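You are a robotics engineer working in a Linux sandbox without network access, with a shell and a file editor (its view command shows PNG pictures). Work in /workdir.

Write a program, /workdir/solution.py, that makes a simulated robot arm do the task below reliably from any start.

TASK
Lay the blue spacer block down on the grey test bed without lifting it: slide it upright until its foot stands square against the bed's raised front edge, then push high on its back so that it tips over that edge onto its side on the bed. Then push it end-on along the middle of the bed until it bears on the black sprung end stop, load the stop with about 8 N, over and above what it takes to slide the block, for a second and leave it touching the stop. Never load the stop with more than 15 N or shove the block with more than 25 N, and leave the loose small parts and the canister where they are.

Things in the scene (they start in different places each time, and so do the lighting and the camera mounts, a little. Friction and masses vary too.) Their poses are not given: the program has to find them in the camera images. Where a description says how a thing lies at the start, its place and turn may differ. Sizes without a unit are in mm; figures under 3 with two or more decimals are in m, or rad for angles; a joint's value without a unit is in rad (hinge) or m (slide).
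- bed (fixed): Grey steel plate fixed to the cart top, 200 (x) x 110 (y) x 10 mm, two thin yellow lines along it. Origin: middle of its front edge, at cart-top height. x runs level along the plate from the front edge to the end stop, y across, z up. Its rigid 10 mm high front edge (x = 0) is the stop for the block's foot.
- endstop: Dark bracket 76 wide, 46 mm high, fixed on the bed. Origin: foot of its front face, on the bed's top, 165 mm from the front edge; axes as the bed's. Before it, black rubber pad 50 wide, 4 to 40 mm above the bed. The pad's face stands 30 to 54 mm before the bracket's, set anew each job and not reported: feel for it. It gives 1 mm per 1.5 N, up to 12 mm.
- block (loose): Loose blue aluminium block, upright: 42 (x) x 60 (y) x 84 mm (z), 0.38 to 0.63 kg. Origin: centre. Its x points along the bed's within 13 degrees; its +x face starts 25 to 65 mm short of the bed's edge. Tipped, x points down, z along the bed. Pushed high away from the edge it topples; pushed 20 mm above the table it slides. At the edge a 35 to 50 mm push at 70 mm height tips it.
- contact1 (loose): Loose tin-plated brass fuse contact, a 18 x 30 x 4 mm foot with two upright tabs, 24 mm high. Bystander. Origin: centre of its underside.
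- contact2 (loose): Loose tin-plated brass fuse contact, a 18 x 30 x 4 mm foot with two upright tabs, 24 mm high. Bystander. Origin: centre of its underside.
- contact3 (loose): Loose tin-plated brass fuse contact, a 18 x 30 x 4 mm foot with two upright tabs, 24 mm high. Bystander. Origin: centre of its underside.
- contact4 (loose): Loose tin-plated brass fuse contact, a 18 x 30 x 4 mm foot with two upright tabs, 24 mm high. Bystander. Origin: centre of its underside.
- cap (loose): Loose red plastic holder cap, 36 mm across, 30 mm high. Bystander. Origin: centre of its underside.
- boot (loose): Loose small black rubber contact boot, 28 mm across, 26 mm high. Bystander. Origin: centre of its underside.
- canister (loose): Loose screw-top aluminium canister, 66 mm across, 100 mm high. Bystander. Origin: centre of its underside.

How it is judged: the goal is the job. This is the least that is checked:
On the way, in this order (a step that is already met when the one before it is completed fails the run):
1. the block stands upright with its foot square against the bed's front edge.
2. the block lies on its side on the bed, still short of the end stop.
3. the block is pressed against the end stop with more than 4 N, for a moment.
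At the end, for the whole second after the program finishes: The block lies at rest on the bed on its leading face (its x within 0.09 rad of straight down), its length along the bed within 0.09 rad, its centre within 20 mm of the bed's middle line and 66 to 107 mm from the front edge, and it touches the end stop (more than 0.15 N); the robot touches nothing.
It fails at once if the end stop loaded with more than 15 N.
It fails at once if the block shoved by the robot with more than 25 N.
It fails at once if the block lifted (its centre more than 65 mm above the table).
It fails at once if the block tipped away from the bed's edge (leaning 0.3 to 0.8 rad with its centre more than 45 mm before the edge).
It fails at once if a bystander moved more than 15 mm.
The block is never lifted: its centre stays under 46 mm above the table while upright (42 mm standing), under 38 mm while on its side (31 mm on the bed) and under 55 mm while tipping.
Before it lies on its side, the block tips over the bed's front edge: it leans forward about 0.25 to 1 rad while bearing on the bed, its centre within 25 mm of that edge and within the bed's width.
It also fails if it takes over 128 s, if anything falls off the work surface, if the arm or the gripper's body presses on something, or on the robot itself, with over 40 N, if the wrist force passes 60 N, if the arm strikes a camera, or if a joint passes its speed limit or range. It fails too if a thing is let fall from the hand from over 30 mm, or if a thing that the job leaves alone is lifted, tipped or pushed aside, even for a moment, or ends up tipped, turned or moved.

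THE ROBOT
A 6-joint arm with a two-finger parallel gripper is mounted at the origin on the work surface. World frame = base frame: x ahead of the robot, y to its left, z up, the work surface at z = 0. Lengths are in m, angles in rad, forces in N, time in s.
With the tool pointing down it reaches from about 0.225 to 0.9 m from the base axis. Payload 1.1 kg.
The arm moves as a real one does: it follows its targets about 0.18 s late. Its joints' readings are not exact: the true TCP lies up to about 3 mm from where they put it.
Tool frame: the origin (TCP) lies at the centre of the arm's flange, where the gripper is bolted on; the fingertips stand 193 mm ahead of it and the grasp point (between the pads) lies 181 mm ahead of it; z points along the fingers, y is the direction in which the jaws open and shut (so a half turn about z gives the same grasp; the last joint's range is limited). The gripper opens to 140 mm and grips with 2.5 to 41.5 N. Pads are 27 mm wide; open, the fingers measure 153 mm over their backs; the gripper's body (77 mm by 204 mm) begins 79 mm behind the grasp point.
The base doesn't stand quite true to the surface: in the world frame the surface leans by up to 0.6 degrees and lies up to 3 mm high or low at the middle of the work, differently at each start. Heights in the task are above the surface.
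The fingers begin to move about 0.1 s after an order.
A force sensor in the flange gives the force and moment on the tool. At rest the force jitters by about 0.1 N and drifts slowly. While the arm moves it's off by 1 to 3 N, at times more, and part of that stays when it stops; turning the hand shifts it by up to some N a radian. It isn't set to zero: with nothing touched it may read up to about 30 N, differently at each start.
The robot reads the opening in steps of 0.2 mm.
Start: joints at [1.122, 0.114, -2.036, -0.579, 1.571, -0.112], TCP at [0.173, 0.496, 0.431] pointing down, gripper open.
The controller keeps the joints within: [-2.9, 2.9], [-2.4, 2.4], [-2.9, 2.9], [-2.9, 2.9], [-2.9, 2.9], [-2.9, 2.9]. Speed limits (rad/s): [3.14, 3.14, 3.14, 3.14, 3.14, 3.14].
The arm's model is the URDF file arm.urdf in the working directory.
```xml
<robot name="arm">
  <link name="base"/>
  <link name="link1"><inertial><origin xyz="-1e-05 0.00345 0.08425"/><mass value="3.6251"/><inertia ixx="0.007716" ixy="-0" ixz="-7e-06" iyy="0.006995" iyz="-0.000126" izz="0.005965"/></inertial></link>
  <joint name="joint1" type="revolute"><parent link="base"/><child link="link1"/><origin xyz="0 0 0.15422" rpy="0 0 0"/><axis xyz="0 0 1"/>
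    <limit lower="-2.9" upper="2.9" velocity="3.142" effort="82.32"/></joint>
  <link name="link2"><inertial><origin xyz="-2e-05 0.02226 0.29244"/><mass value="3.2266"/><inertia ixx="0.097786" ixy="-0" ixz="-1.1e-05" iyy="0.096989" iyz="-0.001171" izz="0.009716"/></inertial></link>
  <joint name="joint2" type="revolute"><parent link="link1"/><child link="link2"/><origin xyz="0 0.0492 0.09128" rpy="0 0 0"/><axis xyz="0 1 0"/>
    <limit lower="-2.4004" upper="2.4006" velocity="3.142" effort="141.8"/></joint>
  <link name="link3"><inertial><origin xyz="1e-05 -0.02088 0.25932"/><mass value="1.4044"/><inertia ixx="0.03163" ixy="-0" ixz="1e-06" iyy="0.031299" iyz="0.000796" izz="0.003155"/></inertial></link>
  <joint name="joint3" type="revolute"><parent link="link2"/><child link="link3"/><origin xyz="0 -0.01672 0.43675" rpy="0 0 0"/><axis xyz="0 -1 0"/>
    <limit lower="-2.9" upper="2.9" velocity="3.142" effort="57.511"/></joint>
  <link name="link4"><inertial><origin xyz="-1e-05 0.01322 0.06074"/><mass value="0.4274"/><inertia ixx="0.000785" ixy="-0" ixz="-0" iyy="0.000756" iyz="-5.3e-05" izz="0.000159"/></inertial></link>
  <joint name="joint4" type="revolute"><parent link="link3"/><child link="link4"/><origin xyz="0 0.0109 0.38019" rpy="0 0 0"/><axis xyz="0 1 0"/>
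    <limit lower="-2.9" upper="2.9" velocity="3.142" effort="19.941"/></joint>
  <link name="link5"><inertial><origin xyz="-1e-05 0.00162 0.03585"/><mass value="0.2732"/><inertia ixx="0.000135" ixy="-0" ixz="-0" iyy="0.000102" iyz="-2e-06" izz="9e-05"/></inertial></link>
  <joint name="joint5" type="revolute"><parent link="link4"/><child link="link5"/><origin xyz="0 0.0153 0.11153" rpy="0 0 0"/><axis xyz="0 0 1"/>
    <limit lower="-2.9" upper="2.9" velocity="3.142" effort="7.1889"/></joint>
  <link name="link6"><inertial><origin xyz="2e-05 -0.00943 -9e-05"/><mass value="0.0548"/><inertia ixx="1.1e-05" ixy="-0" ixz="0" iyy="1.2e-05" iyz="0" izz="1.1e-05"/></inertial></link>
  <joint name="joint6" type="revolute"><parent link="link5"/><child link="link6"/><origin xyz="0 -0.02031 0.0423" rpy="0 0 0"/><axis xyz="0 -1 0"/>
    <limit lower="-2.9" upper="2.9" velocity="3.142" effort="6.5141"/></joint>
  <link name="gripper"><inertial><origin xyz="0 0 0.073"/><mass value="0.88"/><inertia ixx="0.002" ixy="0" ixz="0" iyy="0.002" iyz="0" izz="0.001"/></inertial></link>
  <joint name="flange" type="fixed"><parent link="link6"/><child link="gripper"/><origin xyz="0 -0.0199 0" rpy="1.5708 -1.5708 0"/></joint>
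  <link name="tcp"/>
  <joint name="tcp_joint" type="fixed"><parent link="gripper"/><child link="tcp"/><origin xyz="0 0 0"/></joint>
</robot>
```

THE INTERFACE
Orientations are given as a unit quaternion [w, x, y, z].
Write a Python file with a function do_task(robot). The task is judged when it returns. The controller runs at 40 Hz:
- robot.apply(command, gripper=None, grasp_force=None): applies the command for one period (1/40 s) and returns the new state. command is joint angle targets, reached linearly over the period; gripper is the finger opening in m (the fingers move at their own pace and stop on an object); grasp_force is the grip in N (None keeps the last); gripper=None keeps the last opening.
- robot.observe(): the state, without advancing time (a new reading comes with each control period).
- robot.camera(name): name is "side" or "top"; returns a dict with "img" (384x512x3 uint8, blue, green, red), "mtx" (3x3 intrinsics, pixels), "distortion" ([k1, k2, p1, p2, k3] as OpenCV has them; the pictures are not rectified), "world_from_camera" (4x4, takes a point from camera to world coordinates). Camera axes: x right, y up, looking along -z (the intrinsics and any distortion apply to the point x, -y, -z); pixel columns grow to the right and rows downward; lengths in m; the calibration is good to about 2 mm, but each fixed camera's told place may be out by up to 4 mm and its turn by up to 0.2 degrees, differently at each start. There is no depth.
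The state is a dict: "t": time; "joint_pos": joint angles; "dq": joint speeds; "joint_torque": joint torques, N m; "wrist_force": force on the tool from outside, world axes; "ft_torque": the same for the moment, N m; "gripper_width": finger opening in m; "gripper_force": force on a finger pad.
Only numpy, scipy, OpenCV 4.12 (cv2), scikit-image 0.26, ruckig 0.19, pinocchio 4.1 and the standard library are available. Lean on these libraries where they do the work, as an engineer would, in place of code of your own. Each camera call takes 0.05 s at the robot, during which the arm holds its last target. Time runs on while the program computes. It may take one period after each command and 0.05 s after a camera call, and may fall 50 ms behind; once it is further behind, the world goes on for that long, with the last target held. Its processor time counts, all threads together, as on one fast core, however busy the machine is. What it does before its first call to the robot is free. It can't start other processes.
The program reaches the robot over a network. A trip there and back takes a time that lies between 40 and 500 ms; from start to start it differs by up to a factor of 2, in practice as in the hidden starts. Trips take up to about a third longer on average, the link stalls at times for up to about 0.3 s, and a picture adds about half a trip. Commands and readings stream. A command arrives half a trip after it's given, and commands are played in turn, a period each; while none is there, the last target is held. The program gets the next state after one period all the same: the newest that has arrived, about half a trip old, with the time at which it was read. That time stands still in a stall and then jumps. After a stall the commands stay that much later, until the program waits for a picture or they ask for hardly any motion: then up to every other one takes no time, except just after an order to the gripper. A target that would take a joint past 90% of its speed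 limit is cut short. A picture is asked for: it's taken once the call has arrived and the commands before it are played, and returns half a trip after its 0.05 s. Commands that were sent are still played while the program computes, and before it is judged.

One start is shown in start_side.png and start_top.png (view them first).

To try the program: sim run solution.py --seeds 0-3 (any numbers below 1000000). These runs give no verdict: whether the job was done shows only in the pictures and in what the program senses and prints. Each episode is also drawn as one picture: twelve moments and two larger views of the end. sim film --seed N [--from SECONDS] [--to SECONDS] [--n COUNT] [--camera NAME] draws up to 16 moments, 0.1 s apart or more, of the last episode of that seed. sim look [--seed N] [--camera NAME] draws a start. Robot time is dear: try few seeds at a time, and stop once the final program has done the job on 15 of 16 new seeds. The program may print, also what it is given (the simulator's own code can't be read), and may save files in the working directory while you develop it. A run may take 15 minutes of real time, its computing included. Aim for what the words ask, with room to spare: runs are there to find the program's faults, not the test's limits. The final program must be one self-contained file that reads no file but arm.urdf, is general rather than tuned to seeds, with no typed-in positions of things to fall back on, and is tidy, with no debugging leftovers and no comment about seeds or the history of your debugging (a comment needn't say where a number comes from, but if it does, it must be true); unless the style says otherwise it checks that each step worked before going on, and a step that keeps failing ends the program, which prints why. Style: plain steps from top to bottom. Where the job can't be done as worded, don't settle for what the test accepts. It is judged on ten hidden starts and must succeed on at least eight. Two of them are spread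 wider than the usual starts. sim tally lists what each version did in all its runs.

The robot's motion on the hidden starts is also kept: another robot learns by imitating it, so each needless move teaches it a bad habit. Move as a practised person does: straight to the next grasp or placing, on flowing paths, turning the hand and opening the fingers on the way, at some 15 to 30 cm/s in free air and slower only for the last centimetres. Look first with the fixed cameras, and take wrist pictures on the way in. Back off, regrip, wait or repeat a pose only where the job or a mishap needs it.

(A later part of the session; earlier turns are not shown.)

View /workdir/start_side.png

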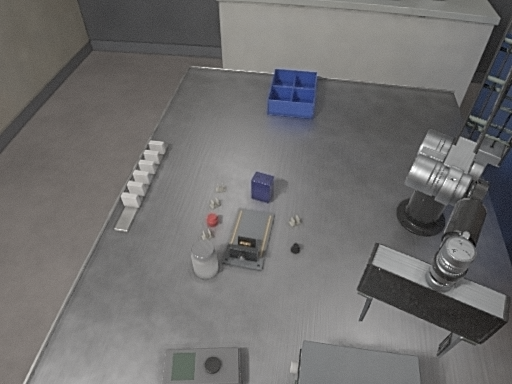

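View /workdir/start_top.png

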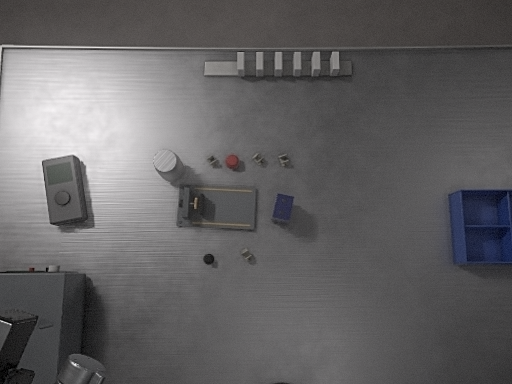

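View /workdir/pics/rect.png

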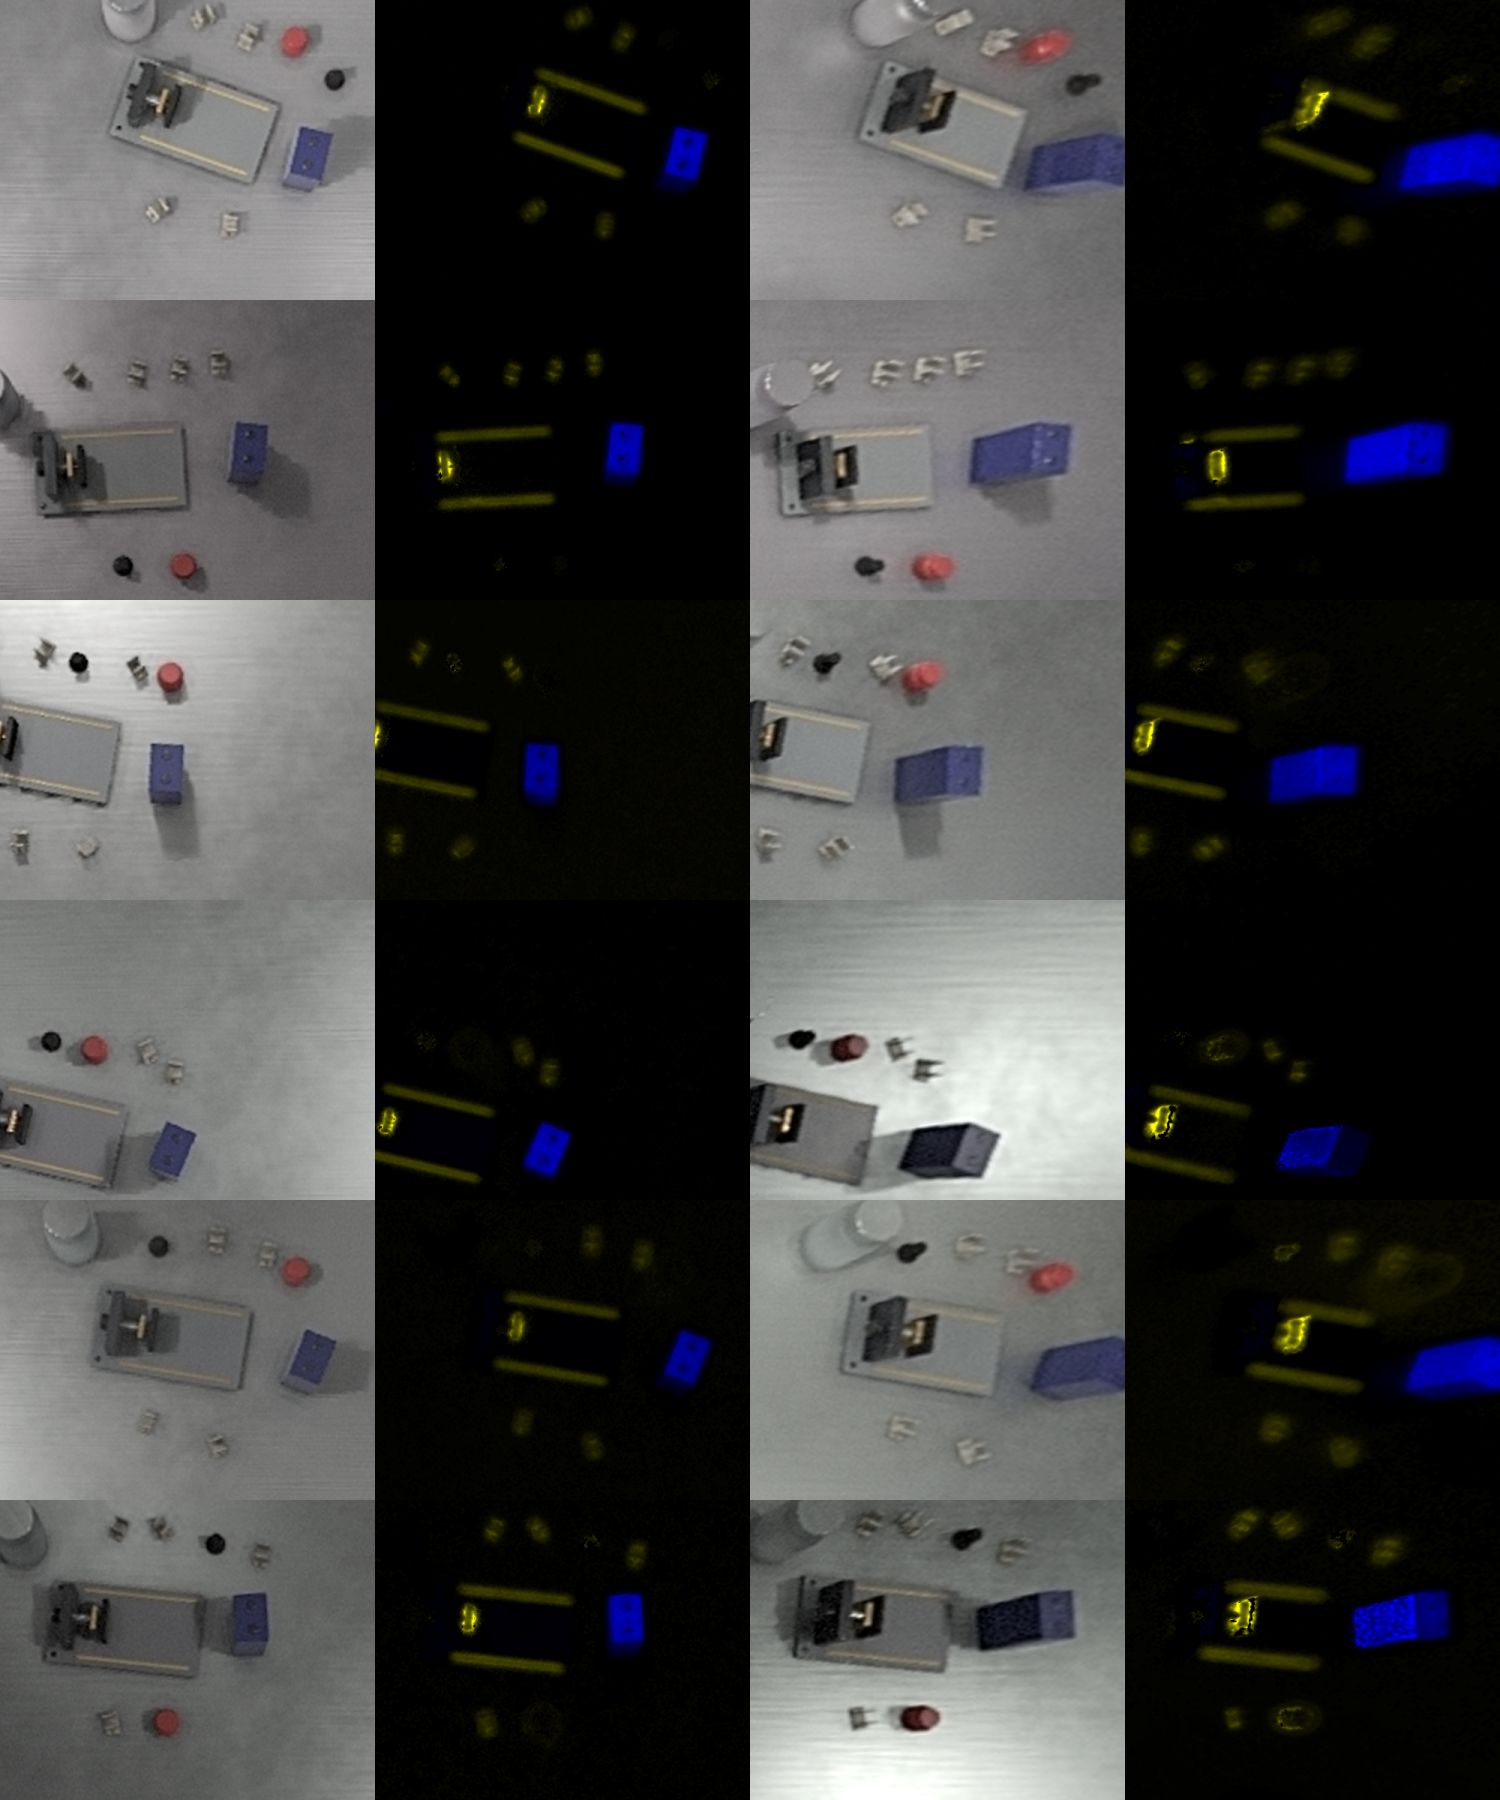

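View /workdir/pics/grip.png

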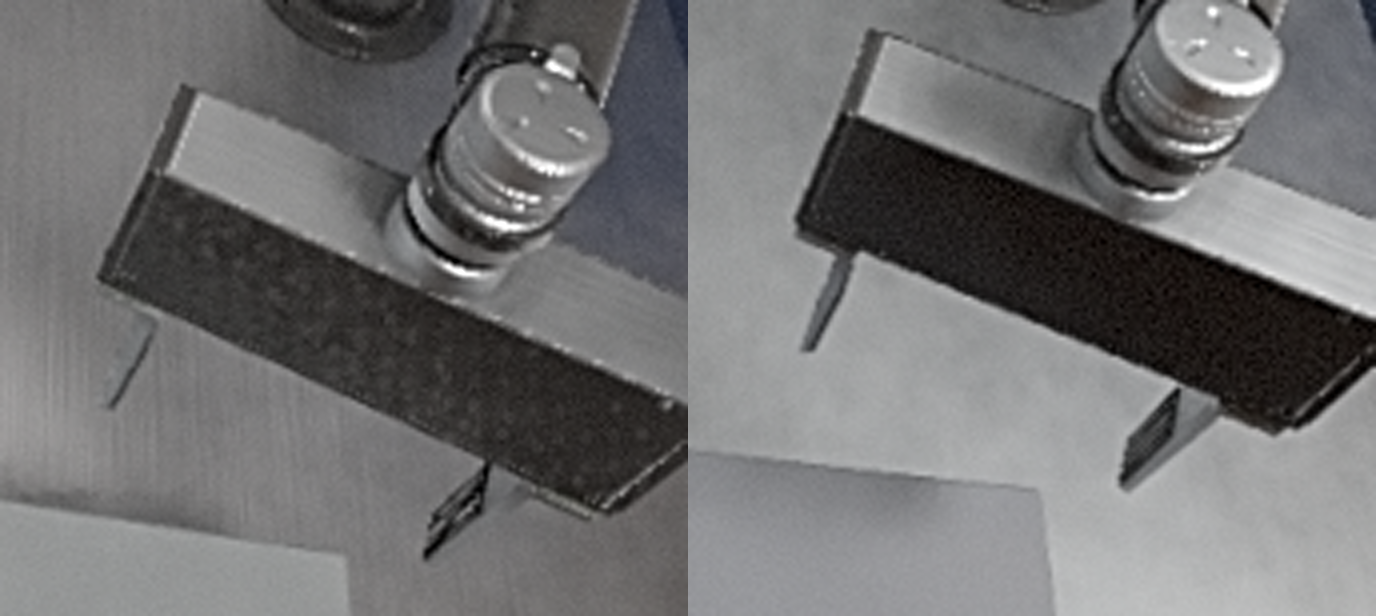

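```bash
cd /workdir; cat > vis.py <<'E'
import cv2
import numpy as np
from scipy.optimize import least_squares
from scipy.spatial.transform import Rotation
from scipy.special import ndtr

BLOCK = np.array([0.042, 0.060, 0.084])
BED_TOP = 0.010
LINE_X = (0.010, 0.160)
LINE_Y = 0.045
LINE_WIDTH = 0.004
COLOUR_BLUR = 1.4


class Failed(Exception):
    pass


def frame(x, y, yaw, z=0.0):
    T = np.eye(4)
    T[:3, :3] = Rotation.from_euler("z", yaw).as_matrix()
    T[:3, 3] = x, y, z
    return T


def transform(T, points):
    return np.asarray(points) @ T[:3, :3].T + T[:3, 3]


def project(shot, points):
    p = transform(np.linalg.inv(shot["world_from_camera"]), points) * [1, -1, -1]
    xy = p[..., :2] / p[..., 2:]
    k1, k2, _, _, k3 = shot["distortion"]
    r2 = (xy ** 2).sum(-1, keepdims=True)
    return xy * (1 + r2 * (k1 + r2 * (k2 + r2 * k3))) * np.diag(shot["mtx"])[:2] + shot["mtx"][:2, 2]


def unproject(shot, pixel, z):
    xy = cv2.undistortPoints(np.array([[pixel]], float), shot["mtx"], np.asarray(shot["distortion"]))[0, 0]
    T = shot["world_from_camera"]
    ray = T[:3, :3] @ [xy[0], -xy[1], -1]
    return T[:3, 3] + ray * (z - T[2, 3]) / ray[2]


def blueness(shot):
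    b, g, r = cv2.split(shot["img"].astype(np.float32))
    return b - (g + r) / 2


def coverage(quad, pixels, blur):
    """Share of each pixel that a blurred convex quadrilateral covers."""
    side = np.roll(quad, -1, 0) - quad
    normal = side[:, ::-1] * [1, -1] / (np.linalg.norm(side, axis=1, keepdims=True) + 1e-9)
    normal *= np.sign(((quad.mean(0) - quad) * normal).sum())
    inside = ndtr((pixels @ normal.T - (quad * normal).sum(1)) / blur)
    return (inside[:, 0] + inside[:, 2] - 1) * (inside[:, 1] + inside[:, 3] - 1)


def pixels_near(shot, quads, margin):
    mask = np.zeros(shot["img"].shape[:2], np.uint8)
    for quad in project(shot, quads):
        cv2.fillConvexPoly(mask, np.round(quad).astype(np.int32), 1)
    mask = cv2.dilate(mask, cv2.getStructuringElement(cv2.MORPH_ELLIPSE, (2 * margin + 1,) * 2))
    return np.argwhere(mask)[:, ::-1]


def fit_pose(shot, quads, guess, margin=6):
    """Fit x, y, yaw of flat, evenly coloured patches to the picture's blueness."""
    blue = blueness(shot)
    pose = np.array(guess, float)
    for _ in range(2):
        pixels = pixels_near(shot, transform(frame(*pose), quads), margin)
        seen = blue[pixels[:, 1], pixels[:, 0]]

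        def misfit(p):
            patches = [coverage(q, pixels, COLOUR_BLUR) for q in project(shot, transform(frame(*p), quads))]
            basis = np.column_stack(patches + [np.ones(len(pixels))])
            return basis @ np.linalg.lstsq(basis, seen, rcond=None)[0] - seen

        fit = least_squares(misfit, pose, x_scale=[0.002, 0.002, 0.05], ftol=1e-4, max_nfev=15)
        pose = fit.x
    return pose, 1 - fit.fun.var() / seen.var()


def box_faces(shot, size, base, pose):
    eye = transform(np.linalg.inv(frame(*pose)), shot["world_from_camera"][:3, 3])
    centre = np.array([0, 0, base + size[2] / 2])
    faces = []
    for axis in range(3):
        out = (eye - centre)[axis]
        if abs(out) > size[axis] / 2 + 0.08:
            corners = np.roll([[np.sign(out), a, b] for a, b in ((-1, -1), (1, -1), (1, 1), (-1, 1))], axis, 1)
            faces.append(centre + corners * size / 2)
    return np.array(faces)


def line_quads(x0, x1):
    h = LINE_WIDTH / 2
    return np.array([[[x0, y - h, BED_TOP], [x1, y - h, BED_TOP], [x1, y + h, BED_TOP], [x0, y + h, BED_TOP]]
                     for y in (-LINE_Y, LINE_Y)])


def blue_blobs(shot):
    blue = cv2.GaussianBlur(blueness(shot), (0, 0), 1)
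    _, _, stats, centres = cv2.connectedComponentsWithStats((blue - np.median(blue) > 18).astype(np.uint8))
    return [c for s, c in zip(stats[1:], centres[1:]) if 200 < s[cv2.CC_STAT_AREA] < 1200]


def search_bed(shot, block_xy):
    """Best match of the two yellow lines among the beds that begin just ahead of the block."""
    yellow = -blueness(shot)
    yellow = np.clip(yellow - cv2.medianBlur(shot["img"], 1)[..., 0] * 0 - cv2.blur(yellow, (9, 9)), -6, 6)
    step = 0.003
    xs, ys = np.arange(0.02, 0.29, step), np.arange(-0.11, 0.11, step)
    grid = np.stack(np.broadcast_arrays(xs[None], ys[:, None], BED_TOP), -1)
    length, gap = round((LINE_X[1] - LINE_X[0]) / step), round(2 * LINE_Y / step)
    best = (-np.inf, None)
    for yaw in np.radians(np.arange(-180, 180, 3)):
        T = frame(*block_xy, yaw)
        view = cv2.remap(yellow, project(shot, transform(T, grid)).astype(np.float32), None, cv2.INTER_LINEAR)
        line = cv2.blur(view, (length, 1), anchor=(0, 0))[:, :-length]
        pair = np.minimum(line[:-gap], line[gap:])
        _, score, _, (i, j) = cv2.minMaxLoc(pair)
        if score > best[0]:
            best = score, [*transform(T, [xs[i] - LINE_X[0], ys[j] + LINE_Y, 0])[:2], yaw]
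    return best
E
cat > t1.py <<'E'
from vis import *
import pickle,time
np.set_printoptions(precision=1,suppress=True,linewidth=200)
def rel(bed,p): return np.r_[transform(np.linalg.inv(frame(*bed)),[p[0],p[1],0])[:2]*1e3,np.degrees(p[2]-bed[2])]
av=[]
for k in range(20):
    d=pickle.load(open(f'data/c_{k:02d}.pkl','rb')); top,side=d['top'],d['side']
    t=time.process_time()
    bl=blue_blobs(top); xy=unproject(top,bl[0],.06)[:2]
    sc,g=search_bed(top,xy); t1=time.process_time()-t
    bed,q=fit_pose(top,line_quads(*LINE_X),g,4)
    b0=[*xy,bed[2]]
    blk,q2=fit_pose(top,box_faces(top,BLOCK,0,b0),b0)
    bs,q3=fit_pose(side,line_quads(*LINE_X),bed,4)
    blk2,q4=fit_pose(side,box_faces(side,BLOCK,0,blk),blk)
    print(k,len(bl),'%.1f'%sc,bed*[1e3,1e3,57.3],rel(bed,bs),rel(bed,blk),rel(bs,blk2),np.array([q,q2,q3,q4])*100,'%.2f %.2f'%(t1,time.process_time()-t))
    X,Y=np.meshgrid(np.arange(-.03,.22,.00025),np.arange(-.07,.07,.00025))
    av.append(cv2.remap(top['img'],project(top,transform(frame(*bed),np.stack([X,Y,X*0+.01],-1))).astype('f4'),None,cv2.INTER_CUBIC))
a=np.mean(av,0); cv2.imwrite('pics/avg.png',np.clip((a-60)*2,0,255))
L=a.mean(-1); B=a[...,0]-a[...,1:].mean(-1)
print(np.c_[X[0]*1e3,L[200:360].mean(0),L[[100,460]].mean(0),B[[100,460]].mean(0)][80:200:4].T)
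print(np.c_[X[0]*1e3,L[200:360].mean(0),L[[100,460]].mean(0),B[[100,460]].mean(0)][700:960:8].T)
print(np.c_[Y[:,0]*1e3,L[:,200:400].mean(1),B[:,200:400].mean(1)][np.r_[40:140:4,420:520:4]].T)
E
python3 t1.py
```

View /workdir/pics/avg.png

```text
0 1 5.8 [587.5 -83.6  70.4] [-4.3  6.1  0. ] [-56.   10.1   4.9] [-52.2  10.9   6.3] [94.3 96.1 66.4 97. ] 0.12 0.27
1 1 6.0 [627.3  50.4 107.9] [-7.3 -2.6  0. ] [-73.4  -1.6  -2.8] [-72.   -2.6  -1.4] [94.6 97.3 94.1 97.1] 0.10 0.22
2 1 5.5 [614.  -42.7  73.4] [ 0.6  1.6 -0. ] [-64.9   6.3 -11.1] [-58.4   7.6 -11.1] [94.5 97.4 61.  96. ] 0.09 0.22
3 1 5.6 [561.7  24.4  93.3] [ 1.2  0.8 -0.2] [-80.8  -0.1  -8.9] [-80.1  -0.3  -9.1] [92.1 96.9 84.2 97.9] 0.09 0.22
4 1 5.9 [510.4 -21.1  73. ] [-9.  -0.2  0.2] [-63.   -3.2  -8.2] [-58.8  -2.7 -12.5] [94.8 96.1 81.4 97.5] 0.09 0.21
5 1 5.9 [509.5 -19.1  81.1] [ 0.5 -0.1 -0. ] [-82.7  -2.5 -11.2] [-77.1  -1.8  -9.9] [94.6 96.6 80.7 96.6] 0.09 0.22
6 1 5.8 [640.6  43.4  85. ] [-3.7 -1.4 -0.2] [-50.6   3.3  -4.5] [-45.7   3.7  -6. ] [95.  96.5 80.  95.9] 0.09 0.21
7 1 5.9 [564.  119.4  78.9] [-2.8  0.9 -0.1] [-75.8  10.3   8.8] [-70.6   9.3   7.9] [94.  97.3 81.2 97.9] 0.10 0.22
8 1 5.9 [652.5 -47.8 101.5] [-1.3  1.7  0.1] [-53.6  -2.   -3.9] [-52.7  -2.3  -0.9] [94.6 96.5 93.8 97.3] 0.10 0.22
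9 1 5.9 [484.   61.9 101. ] [7.3 2.5 0.4] [-58.7  10.   10. ] [-59.    8.4  10.9] [95.2 96.8 93.1 97.4] 0.10 0.23
10 1 5.9 [502.5 -62.1  75.8] [0.2 3.7 0. ] [-66.9  -9.5   8.1] [-62.4  -8.3   8. ] [94.3 96.4 77.1 96.3] 0.10 0.23
11 1 5.9 [507.7  81.1  71.2] [ 0.5 -6.7 -0.2] [-78.7  11.1  -8.9] [-75.   10.7 -12.8] [95.2 96.9 84.5 97.3] 0.10 0.24
12 1 5.9 [449.9 112.7  77. ] [-5.9 -2.4 -0. ] [-72.2  -5.3  -9.7] [-70.6  -4.   -5.8] [95.4 96.7 75.8 94.9] 0.10 0.24
13 1 5.2 [580.8 -55.8  80.4] [-10.4   7.4  -0.3] [-82.2  11.2 -12.8] [-77.2  11.2 -11.3] [94.6 97.3 67.7 96.9] 0.10 0.26
14 1 5.9 [494.9  46.7 104.6] [-4.2 -2.5 -0. ] [-62.1   1.8   5.3] [-61.2   0.5   2.4] [95.4 96.6 93.7 96.9] 0.10 0.25
15 1 5.8 [465.9  57.8  71.7] [-3.4  3.5 -0.3] [-65.1  -7.8  -4.2] [-57.6  -6.5  -3.8] [95.1 96.7 78.5 96.9] 0.09 0.21
16 1 5.5 [599.6   4.   83.9] [-4.  -5.9 -0. ] [-62.  -10.7   9. ] [-59.8 -11.2  10.8] [94.7 97.  76.6 97.1] 0.09 0.23
17 1 5.9 [482.4  43.5  84.6] [-10.5  -5.7  -0.1] [-77.7  -2.5   2.4] [-74.6  -2.5   2.3] [94.5 96.4 83.  96.4] 0.11 0.25
18 1 5.9 [467.5  -9.5  73.1] [-0.6  1.6 -0.2] [-51.2   2.5   2.1] [-47.6   2.7   2.1] [95.4 96.7 77.7 96.5] 0.10 0.21
19 1 5.2 [547.6  55.8  72.4] [-6.3  1.5 -0.2] [-73.7   5.7   0.9] [-67.5   6.5   2.6] [94.8 97.2 67.7 95.6] 0.10 0.22
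[[-10.   -9.   -8.   -7.   -6.   -5.   -4.   -3.   -2.   -1.    0.    1.    2.    3.    4.    5.    6.    7.    8.    9.   10.   11.   12.   13.   14.   15.   16.   17.   18.   19. ]
 [119.9 119.  116.9 113.3 108.  101.2  93.2  86.7  84.4  87.4  94.5 103.6 112.2 118.3 120.6 120.  118.6 117.8 117.4 117.3 117.3 117.4 117.4 117.4 117.4 117.5 117.6 117.7 117.8 117.9]
 [123.2 122.6 120.9 117.7 112.6 106.2  98.7  92.1  88.9  90.6  96.  103.8 112.  117.4 119.3 118.7 116.6 115.8 117.5 122.3 129.9 138.5 146.2 151.6 153.8 154.1 153.7 153.  152.5 152.1]
 [  0.3   0.2   0.3   0.4   0.4   0.4   0.5   0.6   0.6   0.6   0.5   0.4   0.1  -0.3  -0.8  -1.6  -2.4  -3.6  -4.9  -6.3  -8.   -9.8 -11.2 -12.8 -14.1 -15.3 -16.3 -17.  -17.7 -18. ]]
[[145.  147.  149.  151.  153.  155.  157.  159.  161.  163.  165.  167.  169.  171.  173.  175.  177.  179.  181.  183.  185.  187.  189.  191.  193.  195.  197.  199.  201.  203.  205.  207.
  209. ]
 [ 73.7  80.1  85.1  82.4  74.9  70.6  69.   69.5  66.8  61.4  58.6  56.9  57.3  58.5  60.5  63.3  65.8  67.4  67.2  66.2  66.1  66.   64.2  63.3  64.6  69.7  78.3  88.4  97.9 103.7 108.6 116.6
  121. ]
 [135.5 134.8 133.2 131.5 130.2 130.4 131.5 124.2 106.8  96.6  98.   99.1  98.   92.7  87.8  86.6  86.   87.3  88.   88.6  85.5  68.3  44.7  40.9  58.3  88.1 106.6 104.5  99.4 101.4 110.3 120.4
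  124.3]
 [-16.6 -16.5 -16.3 -15.9 -15.2 -14.  -12.   -9.6  -6.5  -4.2  -2.1  -0.5   0.3   0.9   1.2   1.1   1.4   1.3   1.2   1.5   1.4   1.4   1.3   1.4   1.2   1.1   1.1   0.9   0.8   0.5   0.4   0.4
    0.3]]
[[-60.  -59.  -58.  -57.  -56.  -55.  -54.  -53.  -52.  -51.  -50.  -49.  -48.  -47.  -46.  -45.  -44.  -43.  -42.  -41.  -40.  -39.  -38.  -37.  -36.   35.   36.   37.   38.   39.   40.   41.
   42.   43.   44.   45.   46.   47.   48.   49.   50.   51.   52.   53.   54.   55.   56.   57.   58.   59. ]
 [120.5 113.3 107.1 103.5 102.9 105.2 109.5 114.  116.4 116.4 115.6 116.6 121.1 129.7 140.4 147.9 146.8 136.6 123.4 114.3 111.8 113.4 115.5 116.8 117.5 116.1 115.7 114.8 113.4 112.1 111.7 113.5
  119.5 130.1 142.5 150.5 148.6 136.8 122.3 112.7 110.7 113.3 116.  116.  111.2 101.7  91.9  87.1  89.   94.7]
 [  0.   -0.1  -0.4  -0.8  -1.4  -2.3  -3.4  -4.9  -6.6  -8.6 -10.7 -12.8 -14.6 -16.1 -17.1 -17.4 -17.1 -16.1 -14.6 -12.7 -10.6  -8.4  -6.3  -4.4  -2.8  -1.6  -2.9  -4.7  -6.7  -9.1 -11.5 -13.9
  -16.1 -17.8 -18.9 -19.3 -18.9 -17.8 -16.1 -14.  -11.6  -9.2  -6.9  -4.9  -3.3  -2.   -1.1  -0.5  -0.1   0.1]]
[ WARN:0@9.688] global loadsave.cpp:1063 imwrite_ Unsupported depth image for selected encoder is fallbacked to CV_8U.
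```

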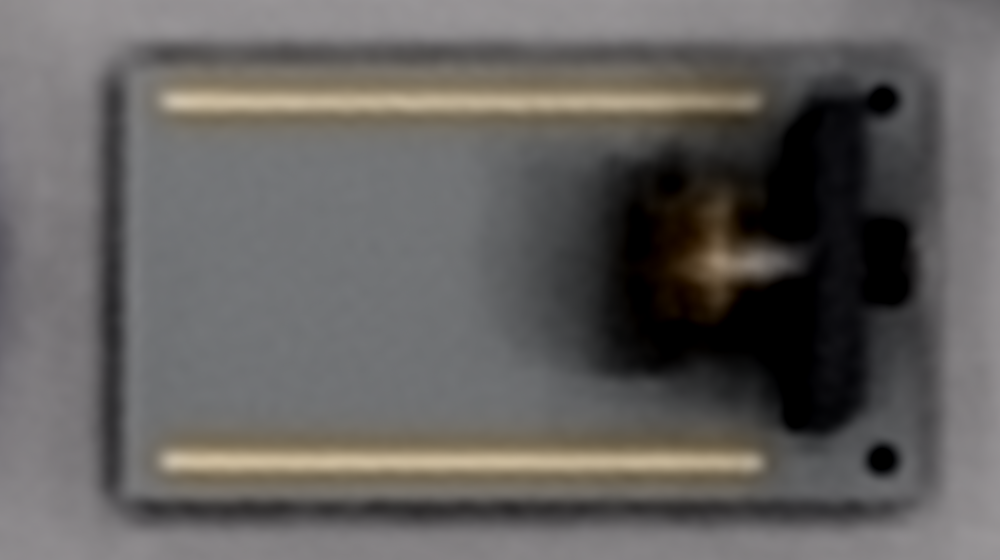

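```bash
cd /workdir; cat > arm.py <<'E'
import pinocchio as pin
from scipy.ndimage import gaussian_filter1d
DT = 1 / 40
NOSE = np.array([0.0135, 0, 0.193])
LEAN = np.radians(10)
FORK = 0.026
LOG=[]

class Hand:
    def __init__(self, robot, model, bed):
        self.robot, self.model, self.data = robot, model, model.createData()
        self.tcp = model.getFrameId("tcp")
        self.bed = pin.SE3(frame(*bed))
        self.state = robot.observe()
        self.q = np.array(self.state["joint_pos"])
        pin.framesForwardKinematics(model, self.data, self.q)
        ahead = np.sign(self.data.oMf[self.tcp].rotation[:, 0] @ self.bed.rotation[:, 0])
        self.nose = pin.SE3(np.diag([ahead, -ahead, -1.0]), NOSE * [ahead, 1, 1])
        self.target = self.pose_at(self.q)
        self.tag=''

    def pose_at(self, q):
        pin.framesForwardKinematics(self.model, self.data, np.asarray(q))
        T = self.bed.inverse() * self.data.oMf[self.tcp] * self.nose
        return np.r_[T.translation, pin.rpy.matrixToRpy(T.rotation)]

    def send(self, pose):
        goal = self.bed * pin.SE3(pin.rpy.rpyToMatrix(pose[3:]), pose[:3]) * self.nose.inverse()
        for _ in range(3):
            J = pin.computeFrameJacobian(self.model, self.data, self.q, self.tcp)
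            pin.framesForwardKinematics(self.model, self.data, self.q)
            self.q = self.q + np.linalg.solve(J, pin.log6(self.data.oMf[self.tcp].actInv(goal)).vector)
        self.target = np.array(pose)
        self.state = self.robot.apply(self.q, gripper=FORK)
        s=self.state
        LOG.append(dict(tag=self.tag,cmd=self.target,pos=self.pose_at(s['joint_pos']),F=self.bed.rotation.T@s['wrist_force'],M=self.bed.rotation.T@s['ft_torque'],s=s))

    def push(self):
        return -self.state["wrist_force"] @ self.bed.rotation[:, 0]

    def plan(self, legs, blend=0.08):
        poses = np.array([self.target] + [p for p, _ in legs])
        lengths = np.linalg.norm(np.diff(poses[:, :3], axis=0), axis=1)
        times = np.r_[0, np.cumsum(lengths / [v for _, v in legs])]
        t = np.arange(-2.5 * blend, times[-1] + 2.5 * blend + DT, DT)
        path = np.column_stack([np.interp(t, times, c) for c in poses.T])
        return gaussian_filter1d(path, blend / DT, axis=0, mode="nearest", truncate=2.5)

def at(x, y, z, yaw=0.0):
    return np.array([x, y, z, 0, -LEAN, yaw])
E
cat > exp_main.py <<'E'
import pickle,time
def do_task(robot):
    shots=[]
    try: run(robot,shots)
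    finally: pickle.dump((LOG,shots),open('log_%d.pkl'%len([f for f in __import__('os').listdir('.') if f.startswith('log_')]),'wb'))
def run(robot,shots):
    model=pin.buildModelFromUrdf('arm.urdf')
    top=robot.camera('top')
    xy=unproject(top,blue_blobs(top)[0],.06)[:2]
    sc,g=search_bed(top,xy)
    bed,q=fit_pose(top,line_quads(*LINE_X),g,4)
    b0=[*xy,bed[2]]
    blk,q2=fit_pose(top,box_faces(top,BLOCK,0,b0),b0)
    x,y=transform(np.linalg.inv(frame(*bed)),[blk[0],blk[1],0])[:2]; a=blk[2]-bed[2]
    print(bed,x,y,a)
    h=Hand(robot,model,bed); print(h.target)
    u=np.array([np.cos(a),np.sin(a)]); c=np.array([x,y])
    h.tag='approach'
    for p in h.plan([(at(*(c-.055*u),.14,a),.28),(at(*(c-.04*u),.02,a),.15),(at(*(c-.021*u),.02,a),.04),(at(-.053,0,.02),.04)],.12): h.send(p)
    h.tag='edge'
    for i in range(30): h.send(h.target)
    f0=h.push()
    while h.push()-f0<6 and h.target[0]<-.028: h.send(h.target+[.004*DT,0,0,0,0,0])
    h.tag='edgehold'
    for i in range(30): h.send(h.target)
    shots.append((robot.camera('top'),robot.camera('side'),bed))
    e=h.target[0]-.002
    h.tag='tip'
    for p in h.plan([(at(e-.006,0,.022),.04),(at(e-.006,0,.068),.12),(at(e+.05,0,.078),.04)]): h.send(p)
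    for i in range(20): h.send(h.target)
    shots.append((robot.camera('top'),robot.camera('side'),bed))
    h.tag='back'
    for p in h.plan([(at(e,0,.075),.15),(at(e,0,.029),.12),(at(e+.042+.015,0,.029),.04)]): h.send(p)
    h.tag='stop'
    for i in range(30): h.send(h.target)
    f0=h.push()
    while h.push()-f0<8 and h.target[0]<.07: h.send(h.target+[.005*DT,0,0,0,0,0])
    h.tag='hold'
    for i in range(60): h.send(h.target)
    h.tag='release'
    for p in h.plan([(h.target-[.01,0,0,0,0,0],.01),(h.target+[-.03,0,.05,0,0,0],.1)]): h.send(p)
    for i in range(30): h.send(h.target)
    shots.append((robot.camera('top'),robot.camera('side'),bed))
E
cat vis.py arm.py exp_main.py > exp.py; sim run exp.py --seeds 0-0 --film
```

```text
seed 0: ran (32.19 s, 0.15 s of it while the program computed)
  peaks (forces smoothed over 0.04 s; joint_speed as a share of its limit): {'wrist_N': 12.08, 'joint_speed': 0.26}
  printed:
    [ 0.58749905 -0.08361168  1.22819017] -0.055972998293318546 0.010122251186702957 0.08577345354098509
    [4.19081808e-01 5.84665203e-01 2.37125973e-01 3.39592193e-04
     2.90761694e-03 5.81560513e-03]
seed 0 drawn, picture: /workdir/pics/film_22_0.png
1 run
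```

View /workdir/pics/film_22_0.png

```bash
cd /workdir; cat > plot.py <<'E'
import pickle,sys,numpy as np,cv2
def panel(t,ys,names,W=1500,H=260,lim=None):
    im=np.full((H,W,3),255,'u1'); lo,hi=lim or (min(np.min(y) for y in ys),max(np.max(y) for y in ys)); hi+=1e-6
    X=lambda t_:(50+(t_-t[0])/(t[-1]-t[0])*(W-60)); Y=lambda y:H-15-(y-lo)/(hi-lo)*(H-25)
    st=10**np.floor(np.log10((hi-lo)/3)); st*=(1 if (hi-lo)/st<13 else 2 if (hi-lo)/st<22 else 5)
    for g in np.arange(np.ceil(lo/st)*st,hi,st):
        cv2.line(im,(50,int(Y(g))),(W,int(Y(g))),(220,)*3); cv2.putText(im,'%g'%round(g,3),(2,int(Y(g))+4),0,.4,(0,0,0))
    for g in np.arange(np.ceil(t[0]),t[-1]):
        cv2.line(im,(int(X(g)),0),(int(X(g)),H),(220,)*3); cv2.putText(im,'%g'%g,(int(X(g)),H-2),0,.4,(0,0,0))
    for i,(y,n) in enumerate(zip(ys,names)):
        c=[(0,0,220),(0,150,0),(220,0,0),(0,0,0),(200,0,200)][i]
        cv2.polylines(im,[np.c_[X(t),Y(np.clip(y,lo,hi))].astype('i4')],False,c,1,cv2.LINE_AA); cv2.putText(im,n,(60+i*90,14),0,.5,c)
    return im
def load(f):
    L,sh=pickle.load(open(f,'rb'))
    return L,sh,np.array([l['s']['t'] for l in L]),*[np.array([l[k] for l in L]) for k in('cmd','pos','F','M')]
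if __name__=='__main__':
    L,sh,t,cmd,pos,F,M=load(sys.argv[1]); F=F-F[0]; M=M-M[0]
    cv2.imwrite('pics/plot.png',np.vstack([panel(t,[cmd[:,0]*1e3,pos[:,0]*1e3,pos[:,1]*1e3,pos[:,2]*1e3],['cx','x','y','z'],lim=(-110,100)),panel(t,list((cmd-pos)[:,:3].T*1e3),'xyz',lim=(-4,6)),panel(t,list(F.T),'xyz',H=400),panel(t,list(M.T),'xyz')]))
E
python3 plot.py log_0.pkl
```

View /workdir/pics/plot.png

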